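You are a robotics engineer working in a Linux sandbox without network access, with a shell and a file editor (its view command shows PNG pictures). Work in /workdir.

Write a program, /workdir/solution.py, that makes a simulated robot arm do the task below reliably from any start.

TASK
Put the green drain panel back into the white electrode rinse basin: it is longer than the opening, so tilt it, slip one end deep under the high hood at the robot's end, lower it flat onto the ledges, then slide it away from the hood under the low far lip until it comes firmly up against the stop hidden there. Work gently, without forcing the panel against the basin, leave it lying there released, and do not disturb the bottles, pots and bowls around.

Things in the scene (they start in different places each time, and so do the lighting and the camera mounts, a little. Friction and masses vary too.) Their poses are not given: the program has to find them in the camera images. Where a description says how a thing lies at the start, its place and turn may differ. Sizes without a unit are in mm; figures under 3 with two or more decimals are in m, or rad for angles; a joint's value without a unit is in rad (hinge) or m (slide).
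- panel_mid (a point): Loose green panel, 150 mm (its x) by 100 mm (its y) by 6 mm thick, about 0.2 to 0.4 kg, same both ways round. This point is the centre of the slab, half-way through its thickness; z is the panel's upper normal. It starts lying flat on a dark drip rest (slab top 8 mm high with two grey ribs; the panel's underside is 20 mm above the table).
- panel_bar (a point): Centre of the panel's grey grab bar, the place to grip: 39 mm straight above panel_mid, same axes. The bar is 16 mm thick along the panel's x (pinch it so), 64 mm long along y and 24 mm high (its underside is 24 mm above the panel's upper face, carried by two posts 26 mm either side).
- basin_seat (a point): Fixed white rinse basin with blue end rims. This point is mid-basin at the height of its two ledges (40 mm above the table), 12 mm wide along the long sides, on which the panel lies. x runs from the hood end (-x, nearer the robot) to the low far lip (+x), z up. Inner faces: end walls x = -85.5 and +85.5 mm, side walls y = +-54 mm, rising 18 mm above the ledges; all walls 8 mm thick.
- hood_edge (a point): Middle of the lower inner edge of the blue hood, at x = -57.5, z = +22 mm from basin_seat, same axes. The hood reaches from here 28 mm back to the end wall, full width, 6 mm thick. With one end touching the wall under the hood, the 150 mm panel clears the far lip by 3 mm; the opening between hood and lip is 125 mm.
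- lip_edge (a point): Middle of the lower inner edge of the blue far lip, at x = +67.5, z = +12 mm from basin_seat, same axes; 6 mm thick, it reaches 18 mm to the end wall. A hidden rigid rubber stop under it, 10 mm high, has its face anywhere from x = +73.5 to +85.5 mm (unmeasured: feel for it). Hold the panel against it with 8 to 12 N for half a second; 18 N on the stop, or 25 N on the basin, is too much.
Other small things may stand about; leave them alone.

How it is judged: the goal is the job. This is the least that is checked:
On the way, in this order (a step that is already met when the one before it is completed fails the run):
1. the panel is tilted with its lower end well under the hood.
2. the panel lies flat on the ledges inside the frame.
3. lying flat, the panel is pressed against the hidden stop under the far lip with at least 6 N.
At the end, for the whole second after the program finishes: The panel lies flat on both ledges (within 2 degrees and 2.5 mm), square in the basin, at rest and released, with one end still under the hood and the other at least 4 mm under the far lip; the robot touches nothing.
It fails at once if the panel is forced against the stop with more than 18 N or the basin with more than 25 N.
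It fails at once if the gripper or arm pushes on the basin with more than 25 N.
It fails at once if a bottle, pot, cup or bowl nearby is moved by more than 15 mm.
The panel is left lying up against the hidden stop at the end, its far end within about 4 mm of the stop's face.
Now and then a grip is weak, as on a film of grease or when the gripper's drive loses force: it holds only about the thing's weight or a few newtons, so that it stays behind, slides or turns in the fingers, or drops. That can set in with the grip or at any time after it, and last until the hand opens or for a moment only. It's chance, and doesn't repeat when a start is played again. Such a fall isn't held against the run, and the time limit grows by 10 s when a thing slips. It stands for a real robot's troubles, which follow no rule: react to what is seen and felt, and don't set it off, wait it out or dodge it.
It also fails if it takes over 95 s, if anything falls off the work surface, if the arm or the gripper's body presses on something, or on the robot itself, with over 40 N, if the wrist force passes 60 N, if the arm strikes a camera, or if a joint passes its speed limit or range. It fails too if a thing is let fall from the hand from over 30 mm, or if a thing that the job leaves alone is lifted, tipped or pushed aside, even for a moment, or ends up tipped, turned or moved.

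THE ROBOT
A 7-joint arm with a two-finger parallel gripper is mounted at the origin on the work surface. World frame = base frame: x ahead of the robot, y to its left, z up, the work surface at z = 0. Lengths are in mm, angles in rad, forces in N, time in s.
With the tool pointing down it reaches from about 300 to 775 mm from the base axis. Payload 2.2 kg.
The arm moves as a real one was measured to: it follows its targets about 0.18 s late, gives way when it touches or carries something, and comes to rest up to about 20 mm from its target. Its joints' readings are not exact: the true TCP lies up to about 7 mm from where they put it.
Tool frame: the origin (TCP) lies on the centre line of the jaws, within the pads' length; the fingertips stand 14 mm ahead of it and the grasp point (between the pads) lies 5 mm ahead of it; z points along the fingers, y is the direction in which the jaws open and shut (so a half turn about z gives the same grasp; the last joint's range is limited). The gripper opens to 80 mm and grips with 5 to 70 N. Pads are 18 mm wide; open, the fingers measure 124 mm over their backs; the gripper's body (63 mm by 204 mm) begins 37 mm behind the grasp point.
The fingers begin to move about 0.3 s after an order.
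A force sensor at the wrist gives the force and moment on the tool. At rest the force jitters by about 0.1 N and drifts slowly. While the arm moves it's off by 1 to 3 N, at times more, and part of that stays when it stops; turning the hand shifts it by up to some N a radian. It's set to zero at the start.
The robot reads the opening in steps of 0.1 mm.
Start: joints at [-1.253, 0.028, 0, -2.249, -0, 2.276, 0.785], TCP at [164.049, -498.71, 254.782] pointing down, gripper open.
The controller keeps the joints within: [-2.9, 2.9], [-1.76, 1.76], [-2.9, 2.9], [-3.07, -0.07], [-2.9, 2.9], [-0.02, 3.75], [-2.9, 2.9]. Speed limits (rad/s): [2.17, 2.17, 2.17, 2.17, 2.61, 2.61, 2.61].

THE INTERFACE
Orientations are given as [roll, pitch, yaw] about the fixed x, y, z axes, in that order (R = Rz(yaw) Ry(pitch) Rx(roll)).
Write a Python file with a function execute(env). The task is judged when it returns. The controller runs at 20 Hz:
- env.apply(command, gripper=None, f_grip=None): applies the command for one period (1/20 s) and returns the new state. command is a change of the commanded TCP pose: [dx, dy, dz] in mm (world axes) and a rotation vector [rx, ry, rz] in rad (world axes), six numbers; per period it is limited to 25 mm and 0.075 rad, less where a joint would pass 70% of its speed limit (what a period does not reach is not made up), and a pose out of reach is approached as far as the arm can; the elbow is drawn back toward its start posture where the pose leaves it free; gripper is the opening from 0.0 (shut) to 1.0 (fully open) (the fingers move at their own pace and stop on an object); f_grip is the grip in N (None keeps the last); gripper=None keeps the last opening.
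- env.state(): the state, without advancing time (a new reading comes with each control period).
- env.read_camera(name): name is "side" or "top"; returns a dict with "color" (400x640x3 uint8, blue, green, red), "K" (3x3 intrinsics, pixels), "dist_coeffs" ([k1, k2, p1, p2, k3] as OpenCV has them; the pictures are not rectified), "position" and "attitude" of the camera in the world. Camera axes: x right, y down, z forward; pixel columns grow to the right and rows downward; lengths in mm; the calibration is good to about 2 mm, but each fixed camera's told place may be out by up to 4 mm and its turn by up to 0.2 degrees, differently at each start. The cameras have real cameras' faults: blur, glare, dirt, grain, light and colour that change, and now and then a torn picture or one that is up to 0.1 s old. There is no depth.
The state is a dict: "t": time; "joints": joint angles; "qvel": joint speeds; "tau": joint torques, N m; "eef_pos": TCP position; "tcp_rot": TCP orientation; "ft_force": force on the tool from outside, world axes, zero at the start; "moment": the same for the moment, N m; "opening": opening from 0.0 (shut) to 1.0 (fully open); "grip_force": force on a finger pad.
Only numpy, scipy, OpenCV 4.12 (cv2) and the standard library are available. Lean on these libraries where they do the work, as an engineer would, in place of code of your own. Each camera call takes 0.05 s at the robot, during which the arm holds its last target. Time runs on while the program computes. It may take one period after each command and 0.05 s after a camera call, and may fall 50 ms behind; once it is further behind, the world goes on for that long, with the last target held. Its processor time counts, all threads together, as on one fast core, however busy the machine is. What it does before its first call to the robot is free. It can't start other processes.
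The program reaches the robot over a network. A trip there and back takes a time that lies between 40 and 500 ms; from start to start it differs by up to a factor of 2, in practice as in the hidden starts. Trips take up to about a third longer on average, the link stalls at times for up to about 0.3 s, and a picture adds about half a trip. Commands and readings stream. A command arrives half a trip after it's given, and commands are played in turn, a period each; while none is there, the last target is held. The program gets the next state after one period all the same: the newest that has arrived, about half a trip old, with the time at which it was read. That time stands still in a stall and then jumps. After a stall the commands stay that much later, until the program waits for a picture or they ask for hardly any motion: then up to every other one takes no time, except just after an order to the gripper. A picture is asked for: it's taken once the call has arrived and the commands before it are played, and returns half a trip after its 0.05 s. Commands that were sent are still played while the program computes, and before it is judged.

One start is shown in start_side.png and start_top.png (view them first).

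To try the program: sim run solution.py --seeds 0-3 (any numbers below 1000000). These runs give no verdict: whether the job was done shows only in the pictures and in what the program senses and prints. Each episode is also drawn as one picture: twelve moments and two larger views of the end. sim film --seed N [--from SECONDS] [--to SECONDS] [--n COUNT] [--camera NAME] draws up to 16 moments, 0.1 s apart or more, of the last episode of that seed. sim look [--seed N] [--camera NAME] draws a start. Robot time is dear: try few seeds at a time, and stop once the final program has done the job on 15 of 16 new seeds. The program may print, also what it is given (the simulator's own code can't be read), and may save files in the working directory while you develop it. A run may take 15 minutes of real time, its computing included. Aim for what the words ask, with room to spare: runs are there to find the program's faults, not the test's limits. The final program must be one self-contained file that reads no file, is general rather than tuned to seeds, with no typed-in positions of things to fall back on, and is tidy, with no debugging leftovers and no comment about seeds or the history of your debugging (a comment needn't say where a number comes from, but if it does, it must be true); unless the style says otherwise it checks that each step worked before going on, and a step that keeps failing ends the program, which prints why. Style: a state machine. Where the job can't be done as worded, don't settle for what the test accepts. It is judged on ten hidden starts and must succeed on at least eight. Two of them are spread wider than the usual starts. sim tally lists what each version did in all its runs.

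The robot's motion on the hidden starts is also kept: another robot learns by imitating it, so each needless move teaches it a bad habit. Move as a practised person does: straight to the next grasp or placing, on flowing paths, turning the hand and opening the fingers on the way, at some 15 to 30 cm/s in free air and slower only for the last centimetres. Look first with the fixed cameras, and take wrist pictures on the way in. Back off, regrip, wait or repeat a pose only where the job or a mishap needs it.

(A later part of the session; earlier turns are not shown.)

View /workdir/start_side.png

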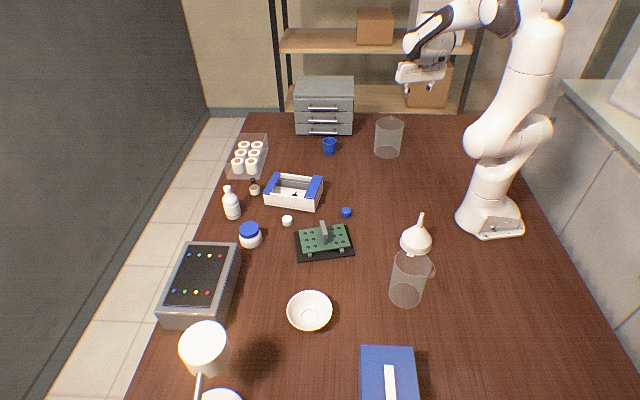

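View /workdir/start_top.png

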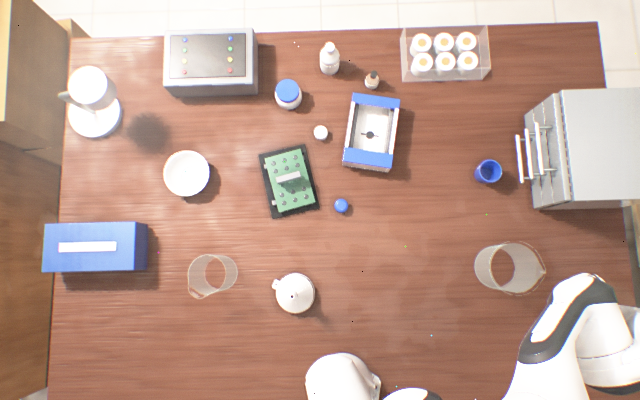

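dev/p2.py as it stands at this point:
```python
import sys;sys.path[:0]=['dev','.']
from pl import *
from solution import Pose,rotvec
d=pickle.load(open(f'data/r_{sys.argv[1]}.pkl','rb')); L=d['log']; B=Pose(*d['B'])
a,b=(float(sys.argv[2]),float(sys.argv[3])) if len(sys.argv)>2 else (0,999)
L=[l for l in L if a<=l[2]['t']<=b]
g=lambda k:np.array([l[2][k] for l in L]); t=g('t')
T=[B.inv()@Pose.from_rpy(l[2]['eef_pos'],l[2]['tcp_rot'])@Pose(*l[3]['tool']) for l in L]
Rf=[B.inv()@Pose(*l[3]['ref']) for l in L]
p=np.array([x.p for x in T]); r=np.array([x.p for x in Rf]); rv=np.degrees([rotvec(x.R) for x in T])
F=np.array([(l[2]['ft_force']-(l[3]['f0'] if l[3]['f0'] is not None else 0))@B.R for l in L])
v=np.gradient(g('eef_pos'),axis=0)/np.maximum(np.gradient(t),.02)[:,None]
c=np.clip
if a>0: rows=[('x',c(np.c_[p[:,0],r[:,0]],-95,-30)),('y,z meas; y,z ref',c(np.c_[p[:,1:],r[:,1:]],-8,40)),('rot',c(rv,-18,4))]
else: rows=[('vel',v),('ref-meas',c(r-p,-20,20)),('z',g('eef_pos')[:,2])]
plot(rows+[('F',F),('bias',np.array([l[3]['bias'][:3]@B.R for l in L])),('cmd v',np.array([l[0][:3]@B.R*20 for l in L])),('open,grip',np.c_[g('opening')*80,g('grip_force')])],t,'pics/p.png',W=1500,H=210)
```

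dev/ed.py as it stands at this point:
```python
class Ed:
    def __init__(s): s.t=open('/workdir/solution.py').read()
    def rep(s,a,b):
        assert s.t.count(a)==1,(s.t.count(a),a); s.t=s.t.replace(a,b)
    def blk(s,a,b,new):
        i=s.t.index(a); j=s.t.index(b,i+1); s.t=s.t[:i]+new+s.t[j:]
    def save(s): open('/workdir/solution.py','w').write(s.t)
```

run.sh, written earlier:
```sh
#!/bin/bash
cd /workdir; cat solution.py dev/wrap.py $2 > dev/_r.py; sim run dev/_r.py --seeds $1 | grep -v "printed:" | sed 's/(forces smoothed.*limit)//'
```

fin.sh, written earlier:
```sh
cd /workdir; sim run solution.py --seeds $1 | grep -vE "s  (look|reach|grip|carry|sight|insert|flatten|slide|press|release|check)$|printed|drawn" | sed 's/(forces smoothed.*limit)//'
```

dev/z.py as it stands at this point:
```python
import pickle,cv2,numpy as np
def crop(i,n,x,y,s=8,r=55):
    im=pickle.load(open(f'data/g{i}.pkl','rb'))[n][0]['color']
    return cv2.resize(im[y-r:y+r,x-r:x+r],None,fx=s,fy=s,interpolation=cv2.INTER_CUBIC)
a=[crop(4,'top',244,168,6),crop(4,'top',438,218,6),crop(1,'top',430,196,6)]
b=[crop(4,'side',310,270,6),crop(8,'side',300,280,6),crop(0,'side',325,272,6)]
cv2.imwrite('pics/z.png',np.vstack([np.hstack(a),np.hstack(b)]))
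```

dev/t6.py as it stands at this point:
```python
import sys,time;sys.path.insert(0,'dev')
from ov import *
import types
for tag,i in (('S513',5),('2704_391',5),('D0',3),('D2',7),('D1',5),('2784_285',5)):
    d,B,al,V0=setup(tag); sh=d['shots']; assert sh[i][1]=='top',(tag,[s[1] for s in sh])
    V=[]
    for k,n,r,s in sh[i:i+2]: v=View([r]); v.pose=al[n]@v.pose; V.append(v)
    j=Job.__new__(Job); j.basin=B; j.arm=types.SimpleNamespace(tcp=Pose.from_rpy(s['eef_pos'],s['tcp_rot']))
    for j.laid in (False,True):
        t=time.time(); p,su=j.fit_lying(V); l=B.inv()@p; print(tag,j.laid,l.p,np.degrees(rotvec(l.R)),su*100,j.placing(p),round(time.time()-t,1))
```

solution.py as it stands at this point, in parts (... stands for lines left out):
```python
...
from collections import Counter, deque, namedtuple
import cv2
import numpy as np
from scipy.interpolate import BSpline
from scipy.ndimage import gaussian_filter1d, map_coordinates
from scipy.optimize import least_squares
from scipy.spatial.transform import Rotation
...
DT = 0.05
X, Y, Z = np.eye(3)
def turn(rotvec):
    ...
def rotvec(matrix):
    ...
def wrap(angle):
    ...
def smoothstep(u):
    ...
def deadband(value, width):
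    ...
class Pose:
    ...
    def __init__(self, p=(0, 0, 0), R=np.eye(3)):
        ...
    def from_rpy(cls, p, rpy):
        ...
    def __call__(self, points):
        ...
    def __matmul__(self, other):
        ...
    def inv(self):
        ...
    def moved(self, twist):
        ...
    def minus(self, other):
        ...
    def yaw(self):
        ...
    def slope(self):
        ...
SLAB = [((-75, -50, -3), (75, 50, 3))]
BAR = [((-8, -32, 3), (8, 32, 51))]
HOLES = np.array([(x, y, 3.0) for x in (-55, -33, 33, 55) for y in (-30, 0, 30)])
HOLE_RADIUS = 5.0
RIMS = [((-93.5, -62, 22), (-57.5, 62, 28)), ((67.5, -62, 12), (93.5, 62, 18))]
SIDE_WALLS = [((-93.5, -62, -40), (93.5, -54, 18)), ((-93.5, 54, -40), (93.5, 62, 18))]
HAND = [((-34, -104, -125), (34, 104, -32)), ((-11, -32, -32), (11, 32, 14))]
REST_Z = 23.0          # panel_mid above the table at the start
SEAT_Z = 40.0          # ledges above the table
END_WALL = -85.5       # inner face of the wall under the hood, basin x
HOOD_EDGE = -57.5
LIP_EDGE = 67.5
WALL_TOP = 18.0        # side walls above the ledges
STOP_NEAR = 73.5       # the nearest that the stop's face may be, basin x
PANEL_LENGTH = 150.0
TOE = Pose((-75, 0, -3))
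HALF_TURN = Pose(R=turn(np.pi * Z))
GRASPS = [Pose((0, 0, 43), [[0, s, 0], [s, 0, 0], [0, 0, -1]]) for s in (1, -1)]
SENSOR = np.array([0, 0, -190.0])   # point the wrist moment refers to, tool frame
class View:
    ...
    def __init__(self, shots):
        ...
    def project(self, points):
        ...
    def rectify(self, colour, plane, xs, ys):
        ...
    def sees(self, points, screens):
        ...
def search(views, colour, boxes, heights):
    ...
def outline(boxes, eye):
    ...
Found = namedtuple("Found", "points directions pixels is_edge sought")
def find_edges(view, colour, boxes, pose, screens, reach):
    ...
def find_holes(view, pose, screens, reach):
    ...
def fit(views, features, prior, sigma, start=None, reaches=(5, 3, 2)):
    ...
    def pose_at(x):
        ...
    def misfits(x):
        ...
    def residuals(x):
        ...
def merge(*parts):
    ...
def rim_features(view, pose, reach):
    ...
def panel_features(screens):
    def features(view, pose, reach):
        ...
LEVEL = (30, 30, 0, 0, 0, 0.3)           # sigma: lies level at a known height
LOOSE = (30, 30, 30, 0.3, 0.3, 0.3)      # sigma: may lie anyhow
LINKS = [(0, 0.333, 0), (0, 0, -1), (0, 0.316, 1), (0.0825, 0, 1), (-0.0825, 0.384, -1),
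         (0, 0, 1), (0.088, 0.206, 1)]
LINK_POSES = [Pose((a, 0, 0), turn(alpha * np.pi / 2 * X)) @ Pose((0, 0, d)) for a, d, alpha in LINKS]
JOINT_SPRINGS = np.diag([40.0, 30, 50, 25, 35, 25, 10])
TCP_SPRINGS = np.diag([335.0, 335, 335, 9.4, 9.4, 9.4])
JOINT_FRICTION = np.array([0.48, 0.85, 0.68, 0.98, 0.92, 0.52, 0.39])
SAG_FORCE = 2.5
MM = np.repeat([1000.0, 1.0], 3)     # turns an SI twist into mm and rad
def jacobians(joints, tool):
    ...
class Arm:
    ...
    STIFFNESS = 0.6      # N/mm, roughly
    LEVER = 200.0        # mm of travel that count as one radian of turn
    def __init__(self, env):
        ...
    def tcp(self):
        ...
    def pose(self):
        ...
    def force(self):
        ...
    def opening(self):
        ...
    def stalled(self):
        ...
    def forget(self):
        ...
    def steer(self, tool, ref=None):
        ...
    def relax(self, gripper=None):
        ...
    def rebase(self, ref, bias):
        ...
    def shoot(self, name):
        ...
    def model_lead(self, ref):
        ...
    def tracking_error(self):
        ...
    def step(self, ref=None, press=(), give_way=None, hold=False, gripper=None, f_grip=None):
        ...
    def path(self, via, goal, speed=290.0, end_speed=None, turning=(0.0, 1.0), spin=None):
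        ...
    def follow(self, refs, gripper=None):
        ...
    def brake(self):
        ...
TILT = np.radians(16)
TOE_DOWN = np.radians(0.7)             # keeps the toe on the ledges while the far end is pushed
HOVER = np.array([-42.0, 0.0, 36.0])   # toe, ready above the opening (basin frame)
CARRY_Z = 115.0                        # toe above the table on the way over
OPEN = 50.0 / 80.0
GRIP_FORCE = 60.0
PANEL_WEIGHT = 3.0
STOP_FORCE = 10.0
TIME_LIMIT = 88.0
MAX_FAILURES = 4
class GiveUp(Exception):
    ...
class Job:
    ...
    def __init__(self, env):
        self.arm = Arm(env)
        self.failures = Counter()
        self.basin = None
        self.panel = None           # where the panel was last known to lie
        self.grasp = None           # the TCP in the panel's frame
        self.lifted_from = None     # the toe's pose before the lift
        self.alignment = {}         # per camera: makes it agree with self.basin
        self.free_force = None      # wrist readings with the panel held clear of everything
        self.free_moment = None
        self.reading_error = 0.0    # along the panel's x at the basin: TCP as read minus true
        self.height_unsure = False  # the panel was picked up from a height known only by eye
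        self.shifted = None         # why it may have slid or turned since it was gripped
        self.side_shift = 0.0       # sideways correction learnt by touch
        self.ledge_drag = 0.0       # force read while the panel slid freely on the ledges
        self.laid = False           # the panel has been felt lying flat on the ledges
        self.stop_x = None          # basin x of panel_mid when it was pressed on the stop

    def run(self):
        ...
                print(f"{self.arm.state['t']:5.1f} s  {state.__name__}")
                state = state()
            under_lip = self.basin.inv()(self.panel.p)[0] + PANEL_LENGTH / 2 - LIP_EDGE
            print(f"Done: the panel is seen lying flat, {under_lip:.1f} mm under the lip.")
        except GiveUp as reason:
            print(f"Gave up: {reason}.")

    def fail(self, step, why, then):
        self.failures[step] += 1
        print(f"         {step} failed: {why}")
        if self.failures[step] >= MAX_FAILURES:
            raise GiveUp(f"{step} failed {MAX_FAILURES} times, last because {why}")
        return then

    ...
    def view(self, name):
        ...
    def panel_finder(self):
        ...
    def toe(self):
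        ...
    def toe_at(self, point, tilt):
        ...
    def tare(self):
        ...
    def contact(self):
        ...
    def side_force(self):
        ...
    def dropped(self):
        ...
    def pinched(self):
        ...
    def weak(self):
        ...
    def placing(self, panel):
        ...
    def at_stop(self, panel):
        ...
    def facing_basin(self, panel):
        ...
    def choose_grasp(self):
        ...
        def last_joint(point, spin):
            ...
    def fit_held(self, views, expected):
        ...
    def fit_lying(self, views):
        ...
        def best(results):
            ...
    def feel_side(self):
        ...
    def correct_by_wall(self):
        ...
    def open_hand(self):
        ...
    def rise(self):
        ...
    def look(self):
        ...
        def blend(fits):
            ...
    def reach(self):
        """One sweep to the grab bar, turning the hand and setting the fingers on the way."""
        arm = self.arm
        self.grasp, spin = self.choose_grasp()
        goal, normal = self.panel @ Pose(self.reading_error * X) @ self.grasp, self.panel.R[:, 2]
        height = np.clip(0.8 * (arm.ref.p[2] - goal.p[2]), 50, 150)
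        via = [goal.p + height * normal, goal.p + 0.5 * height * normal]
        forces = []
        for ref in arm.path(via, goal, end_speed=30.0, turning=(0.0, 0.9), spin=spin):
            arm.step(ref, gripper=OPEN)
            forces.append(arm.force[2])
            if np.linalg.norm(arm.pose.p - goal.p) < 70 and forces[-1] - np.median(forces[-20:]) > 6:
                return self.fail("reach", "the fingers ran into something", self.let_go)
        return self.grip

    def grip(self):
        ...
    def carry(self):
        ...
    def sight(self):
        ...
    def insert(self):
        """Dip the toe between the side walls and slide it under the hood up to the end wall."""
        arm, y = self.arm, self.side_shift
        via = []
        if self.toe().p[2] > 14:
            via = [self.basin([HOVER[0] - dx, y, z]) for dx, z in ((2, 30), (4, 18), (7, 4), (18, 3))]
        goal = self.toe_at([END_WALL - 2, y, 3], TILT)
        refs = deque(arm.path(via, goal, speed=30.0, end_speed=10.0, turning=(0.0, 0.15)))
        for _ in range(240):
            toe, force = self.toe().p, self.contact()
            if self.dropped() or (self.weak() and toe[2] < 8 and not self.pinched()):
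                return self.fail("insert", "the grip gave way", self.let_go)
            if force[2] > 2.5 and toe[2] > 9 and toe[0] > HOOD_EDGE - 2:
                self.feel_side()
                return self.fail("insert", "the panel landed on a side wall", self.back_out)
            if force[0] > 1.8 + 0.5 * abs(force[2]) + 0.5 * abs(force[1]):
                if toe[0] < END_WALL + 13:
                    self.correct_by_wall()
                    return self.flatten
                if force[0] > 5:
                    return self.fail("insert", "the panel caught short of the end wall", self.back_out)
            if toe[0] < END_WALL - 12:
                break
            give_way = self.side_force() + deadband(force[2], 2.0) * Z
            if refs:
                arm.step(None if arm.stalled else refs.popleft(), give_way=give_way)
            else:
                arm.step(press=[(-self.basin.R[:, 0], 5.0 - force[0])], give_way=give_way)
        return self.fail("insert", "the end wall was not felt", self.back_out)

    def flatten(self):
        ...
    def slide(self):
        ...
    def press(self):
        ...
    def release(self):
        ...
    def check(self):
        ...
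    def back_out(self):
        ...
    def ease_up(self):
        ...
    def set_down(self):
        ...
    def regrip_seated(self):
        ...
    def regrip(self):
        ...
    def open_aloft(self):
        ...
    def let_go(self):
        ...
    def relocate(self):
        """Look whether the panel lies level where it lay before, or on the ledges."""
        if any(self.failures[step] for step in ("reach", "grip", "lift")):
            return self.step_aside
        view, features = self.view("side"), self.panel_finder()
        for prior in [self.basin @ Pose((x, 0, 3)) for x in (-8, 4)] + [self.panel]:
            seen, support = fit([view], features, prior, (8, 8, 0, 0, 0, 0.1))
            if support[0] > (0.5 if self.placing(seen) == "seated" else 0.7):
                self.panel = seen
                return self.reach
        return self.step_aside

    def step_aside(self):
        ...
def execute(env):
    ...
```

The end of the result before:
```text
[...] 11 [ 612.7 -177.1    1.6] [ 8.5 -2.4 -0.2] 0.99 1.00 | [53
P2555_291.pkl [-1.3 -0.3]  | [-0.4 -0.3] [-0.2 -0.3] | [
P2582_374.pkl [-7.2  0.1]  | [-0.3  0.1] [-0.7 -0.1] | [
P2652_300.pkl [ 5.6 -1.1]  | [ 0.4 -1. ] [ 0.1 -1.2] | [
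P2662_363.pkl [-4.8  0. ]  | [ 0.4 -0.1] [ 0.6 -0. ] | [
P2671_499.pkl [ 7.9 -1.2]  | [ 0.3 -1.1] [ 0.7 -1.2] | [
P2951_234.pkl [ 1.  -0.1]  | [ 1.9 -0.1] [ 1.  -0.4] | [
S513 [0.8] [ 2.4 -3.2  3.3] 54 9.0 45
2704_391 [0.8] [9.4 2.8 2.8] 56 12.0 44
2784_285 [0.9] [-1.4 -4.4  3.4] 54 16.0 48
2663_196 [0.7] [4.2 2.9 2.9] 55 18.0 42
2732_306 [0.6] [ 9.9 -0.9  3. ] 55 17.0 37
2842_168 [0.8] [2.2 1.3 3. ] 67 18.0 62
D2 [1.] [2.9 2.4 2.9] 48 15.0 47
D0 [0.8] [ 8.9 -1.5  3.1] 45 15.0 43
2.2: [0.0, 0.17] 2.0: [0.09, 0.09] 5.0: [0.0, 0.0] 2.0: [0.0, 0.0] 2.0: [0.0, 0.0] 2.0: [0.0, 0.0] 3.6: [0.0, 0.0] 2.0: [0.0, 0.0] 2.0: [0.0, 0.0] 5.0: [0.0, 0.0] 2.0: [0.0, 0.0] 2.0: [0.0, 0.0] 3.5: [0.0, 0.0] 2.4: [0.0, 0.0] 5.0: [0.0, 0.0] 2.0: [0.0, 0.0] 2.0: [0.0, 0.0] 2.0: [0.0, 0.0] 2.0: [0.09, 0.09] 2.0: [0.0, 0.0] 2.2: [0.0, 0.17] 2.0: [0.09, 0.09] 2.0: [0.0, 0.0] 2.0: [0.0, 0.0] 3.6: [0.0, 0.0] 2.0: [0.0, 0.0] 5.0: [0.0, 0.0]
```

```bash
cd /workdir; bash dev/fin.sh 513-513; (echo "_MODES={'2678_554':'near','2811_384':'near'}"; sed 's/d<150/d<175/' dev/inject.py) > dev/inj.py; dev/run.sh 2-3 dev/inj.py | grep -v drawn
```

```text
seed 513: ran (26.91 s, 0.4 s of it while the program computed)
  peaks : {'wrist_N': 11.26, 'joint_speed': 0.39}
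             carry failed: the grip went weak on lifting
      6.9 s  set_down
      8.1 s  regrip
             held 10.1 N on the stop, felt 8.3 mm under the lip
    Done: the panel is seen lying flat, 9.6 mm under the lip.
1 run
seed 2: ran (47.4 s, 4.83 s of it while the program computed)
  peaks : {'wrist_N': 28.95, 'joint_speed': 0.41}
      0.0 s  look
      0.7 s  reach
    MODE near
      4.9 s  grip
      6.0 s  carry
      8.6 s  sight
             carry failed: the panel slipped out of the fingers
      9.6 s  let_go
     11.6 s  relocate
     12.0 s  step_aside
     15.3 s  reach
             reach failed: the fingers ran into something
     18.9 s  let_go
     20.3 s  relocate
     20.3 s  step_aside
     23.9 s  reach
             reach failed: the fingers ran into something
     27.8 s  let_go
     29.2 s  relocate
     29.2 s  step_aside
     32.9 s  reach
             reach failed: the fingers ran into something
     36.7 s  let_go
     38.2 s  relocate
     38.2 s  step_aside
     41.7 s  reach
             reach failed: the fingers ran into something
    Gave up: reach failed 4 times, last because the fingers ran into something.
    LOG 2678_554 lag 9 [620. 157.  40.] -14
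seed 3: ran (35.98 s, 1.71 s of it while the program computed)
  peaks : {'wrist_N': 11.8, 'joint_speed': 0.36}
      0.0 s  look
      0.8 s  reach
    MODE near
      4.5 s  grip
      5.6 s  carry
      8.8 s  sight
             carry failed: the panel slipped out of the fingers
     10.0 s  let_go
     12.0 s  relocate
     12.5 s  step_aside
     16.1 s  reach
     19.6 s  grip
     20.7 s  carry
     22.5 s  sight
     23.6 s  insert
     27.0 s  flatten
     29.1 s  slide
     31.0 s  press
             held 10.5 N on the stop, felt 12.7 mm under the lip
     32.1 s  release
     33.9 s  check
    Done: the panel is seen lying flat, 12.1 mm under the lip.
    LOG 2811_384 lag 10 [537. 248.  40.] 6
2 run
```

```bash
cd /workdir; cp data/r_2678_554.pkl data/r_E2.pkl; sed -i "s/^for tag,i in .*/for tag,i in (('E2',5),('2811_384',5)):/; s/in (False,True)/in (False,)/" dev/t6.py; cat >> dev/t6.py <<'E'
    print(p.p,np.degrees(p.slope)); ft=j.panel_finder()
    if tag=='E2': cv2.imwrite('pics/z.png',np.hstack([draw(v,sh[i+m][2],p,ft(v,p,2),SLAB,S=6,W=140) for m,v in enumerate(V)]))
E
python3 dev/t6.py; python3 dev/p2.py E2 0 21; sim film --seed 2 --from 17.5 --to 20 --n 6
```

View /workdir/pics/z.png

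View /workdir/pics/p.png

```text
E2 False [  85.6 -153.5  -23. ] [-1.1 11.1  9.5] [100. 100.] outside 1.2
[665.9 -12.6  17. ] 11.120565253632403
2811_384 False [ -12.6 -126.   -35.3] [ 0.4  0.2 -4.5] [100.   95.9] outside 1.2
[537.1 121.3   4.7] 0.42056973575274614
picture: /workdir/pics/part_2_2.png
```

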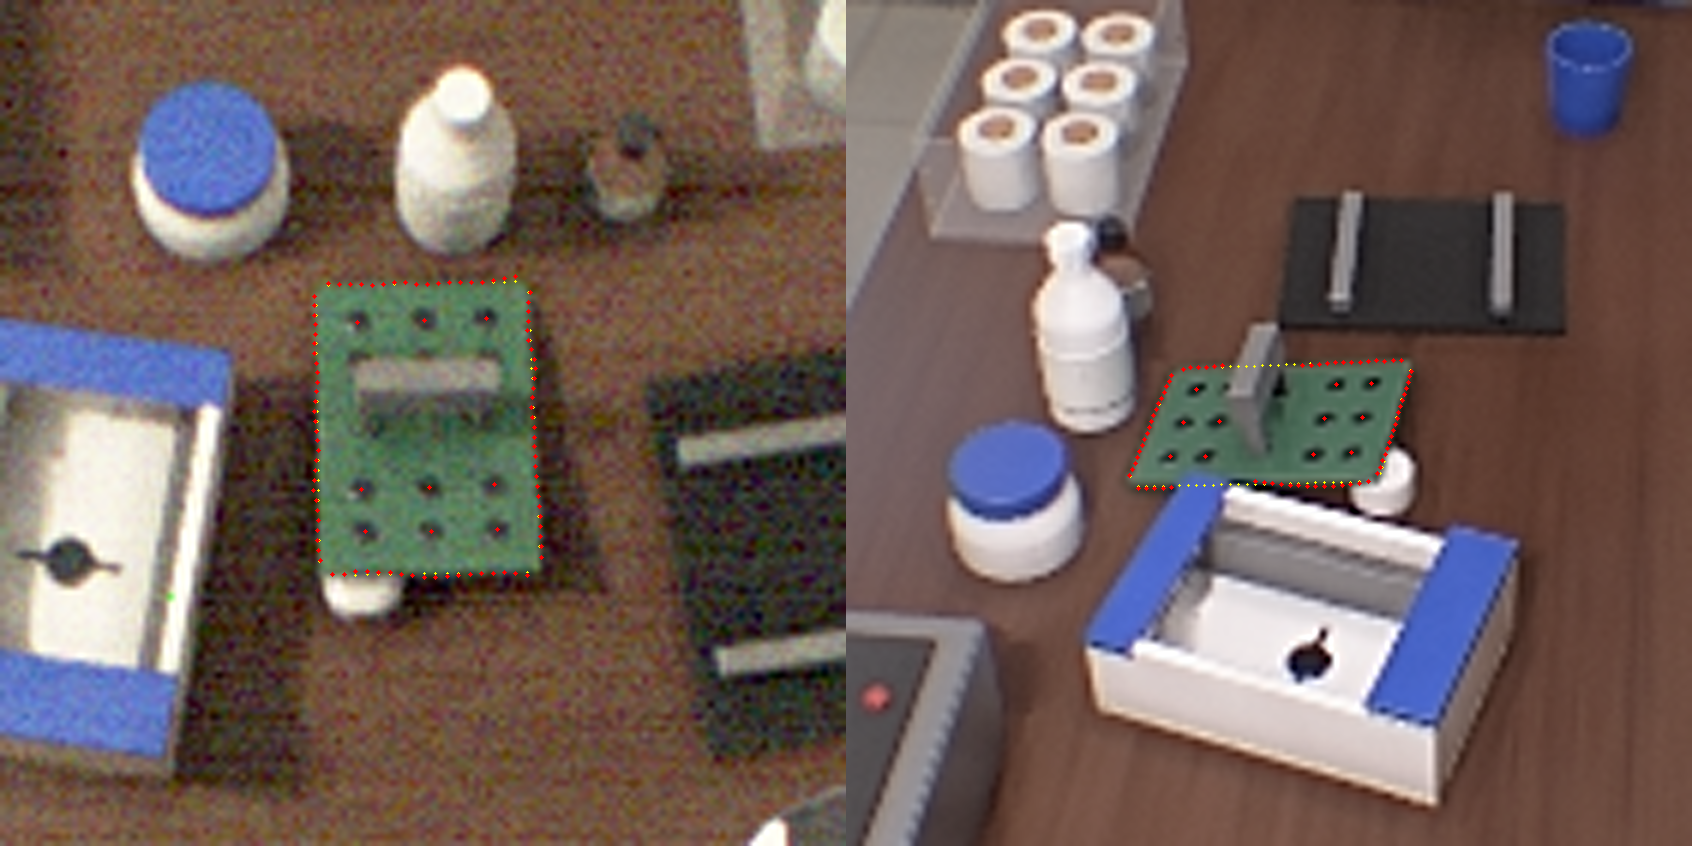

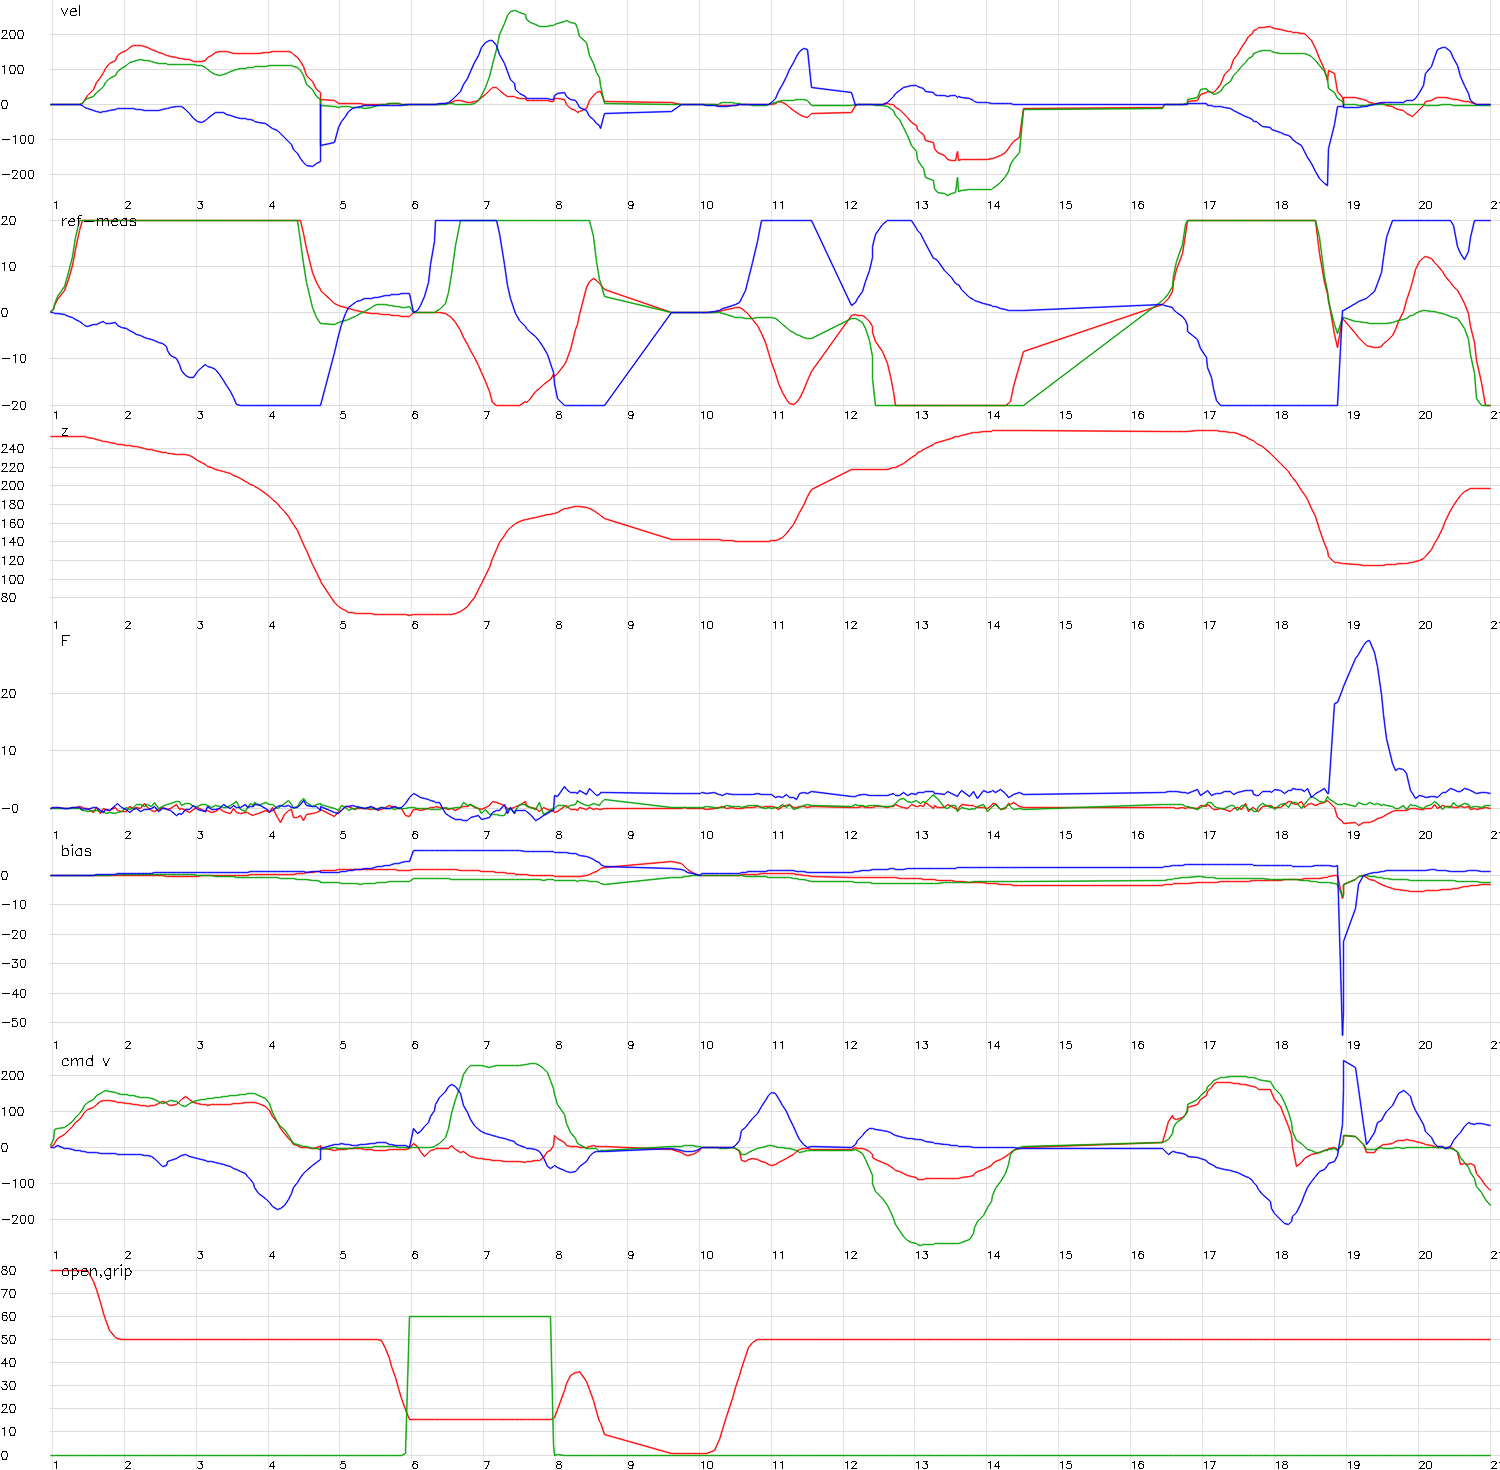

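```bash
cd /workdir; python3 - <<'E'
import sys,re;sys.path.insert(0,'dev')
from ed import Ed
e=Ed()
e.rep("def fail(self, step, why, then):","def fail(self, step, why, then, limit=MAX_FAILURES):")
e.rep('''        if self.failures[step] >= MAX_FAILURES:
            raise GiveUp(f"{step} failed {MAX_FAILURES} times''','''        if self.failures[step] >= limit:
            raise GiveUp(f"{step} failed {limit} times''')
e.rep('''                return self.fail("reach", "the fingers ran into something", self.let_go)''','''                self.let_go()
                return self.fail("reach", "the hand ran into something", self.step_aside, limit=2)''')
e.save()
E
(echo "_MODES={'2678_554':'near','2811_384':'near'}"; sed 's/d<150/d<55/' dev/inject.py) > dev/inj.py; dev/run.sh 2-3 dev/inj.py | grep -v drawn
```

```text
seed 2: ran (42.98 s, 1.62 s of it while the program computed)
  peaks : {'wrist_N': 13.71, 'joint_speed': 0.36}
      0.0 s  look
      0.7 s  reach
    MODE near
      5.0 s  grip
      6.0 s  carry
      8.6 s  sight
             carry failed: the panel slipped out of the fingers
      9.7 s  let_go
     11.6 s  relocate
     12.1 s  reach
     13.6 s  grip
             grip failed: the fingers stopped at 10 mm
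     14.7 s  let_go
     16.5 s  relocate
     16.5 s  step_aside
     20.0 s  reach
     24.0 s  grip
     24.9 s  ease_up
     26.6 s  carry
     28.1 s  sight
     29.1 s  insert
     32.8 s  flatten
     34.8 s  slide
     36.9 s  press
             held 10.7 N on the stop, felt 9.7 mm under the lip
     39.4 s  release
     41.1 s  check
    Done: the panel is seen lying flat, 10.4 mm under the lip.
    LOG 2678_554 lag 9 [620. 157.  40.] -14
seed 3: ran (37.52 s, 1.73 s of it while the program computed)
  peaks : {'wrist_N': 12.35, 'joint_speed': 0.36}
      0.0 s  look
      0.8 s  reach
    MODE near
      4.5 s  grip
      5.6 s  carry
      8.8 s  sight
             carry failed: the panel slipped out of the fingers
     10.1 s  let_go
     12.0 s  relocate
     12.5 s  step_aside
     16.1 s  reach
     20.0 s  grip
     21.1 s  ease_up
     22.7 s  carry
     24.1 s  sight
     25.3 s  insert
     28.6 s  flatten
     30.6 s  slide
     32.5 s  press
             held 10.7 N on the stop, felt 12.3 mm under the lip
     33.6 s  release
     35.5 s  check
    Done: the panel is seen lying flat, 12.2 mm under the lip.
    LOG 2811_384 lag 10 [537. 248.  40.] 6
2 run
```

```bash
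cd /workdir; python3 - <<'E'
import sys,re;sys.path.insert(0,'dev')
from ed import Ed
e=Ed()
e.rep("        self.laid = False ","        self.tucked = False         # the toe has been felt at the wall under the hood\n        self.laid = False ")
e.rep("                    self.correct_by_wall()\n","                    self.correct_by_wall()\n                    self.tucked = True\n")
e.rep('''        for prior in [self.basin @ Pose((x, 0, 3)) for x in (-8, 4)] + [self.panel]:
''','''        for prior in [self.basin @ Pose((x, 0, 3)) for x in (-8, 4)] if self.tucked else [self.panel]:
''')
e.rep('''(0.5 if self.placing(seen) == "seated" else 0.7)''','0.65')
e.rep("lies level where it lay before, or on the ledges.","still lies where it lay, or on the ledges if it got that far.")
e.save()
E
md5sum solution.py; bash dev/fin.sh 600-607
```

```text
4328d48ce77137bae846678f74021402  solution.py
seed 600: ran (21.77 s, 0.39 s of it while the program computed)
  peaks : {'wrist_N': 11.91, 'joint_speed': 0.42}
             held 11.0 N on the stop, felt 17.3 mm under the lip
    Done: the panel is seen lying flat, 18.0 mm under the lip.
seed 601: ran (19.24 s, 0.42 s of it while the program computed)
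  peaks : {'wrist_N': 12.28, 'joint_speed': 0.3}
             held 10.6 N on the stop, felt 8.4 mm under the lip
    Done: the panel is seen lying flat, 9.5 mm under the lip.
seed 602: ran (23.03 s, 0.49 s of it while the program computed)
  peaks : {'wrist_N': 10.79, 'joint_speed': 0.6}
             held 9.8 N on the stop, felt 11.0 mm under the lip
    Done: the panel is seen lying flat, 11.7 mm under the lip.
seed 603: ran (27.37 s, 0.43 s of it while the program computed)
  peaks : {'wrist_N': 11.25, 'joint_speed': 0.36}
             carry failed: the grip went weak on lifting
      7.1 s  set_down
      8.4 s  regrip
             held 10.9 N on the stop, felt 7.7 mm under the lip
    Done: the panel is seen lying flat, 9.0 mm under the lip.
seed 604: ran (21.87 s, 0.34 s of it while the program computed)
  peaks : {'wrist_N': 13.4, 'joint_speed': 0.5}
             held 11.2 N on the stop, felt 9.4 mm under the lip
    Done: the panel is seen lying flat, 9.2 mm under the lip.
seed 605: ran (22.37 s, 0.66 s of it while the program computed)
  peaks : {'wrist_N': 10.7, 'joint_speed': 0.41}
             held 9.4 N on the stop, felt 6.3 mm under the lip
    Done: the panel is seen lying flat, 8.4 mm under the lip.
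seed 606: ran (21.69 s, 0.42 s of it while the program computed)
  peaks : {'wrist_N': 11.68, 'joint_speed': 0.37}
             held 10.7 N on the stop, felt 12.2 mm under the lip
    Done: the panel is seen lying flat, 12.8 mm under the lip.
seed 607: ran (15.01 s, 1.4 s of it while the program computed)
  peaks : {'wrist_N': 25.56, 'joint_speed': 0.31}
             reach failed: the hand ran into something
      5.4 s  step_aside
             reach failed: the hand ran into something
    Gave up: reach failed 2 times, last because the hand ran into something.
8 run
```

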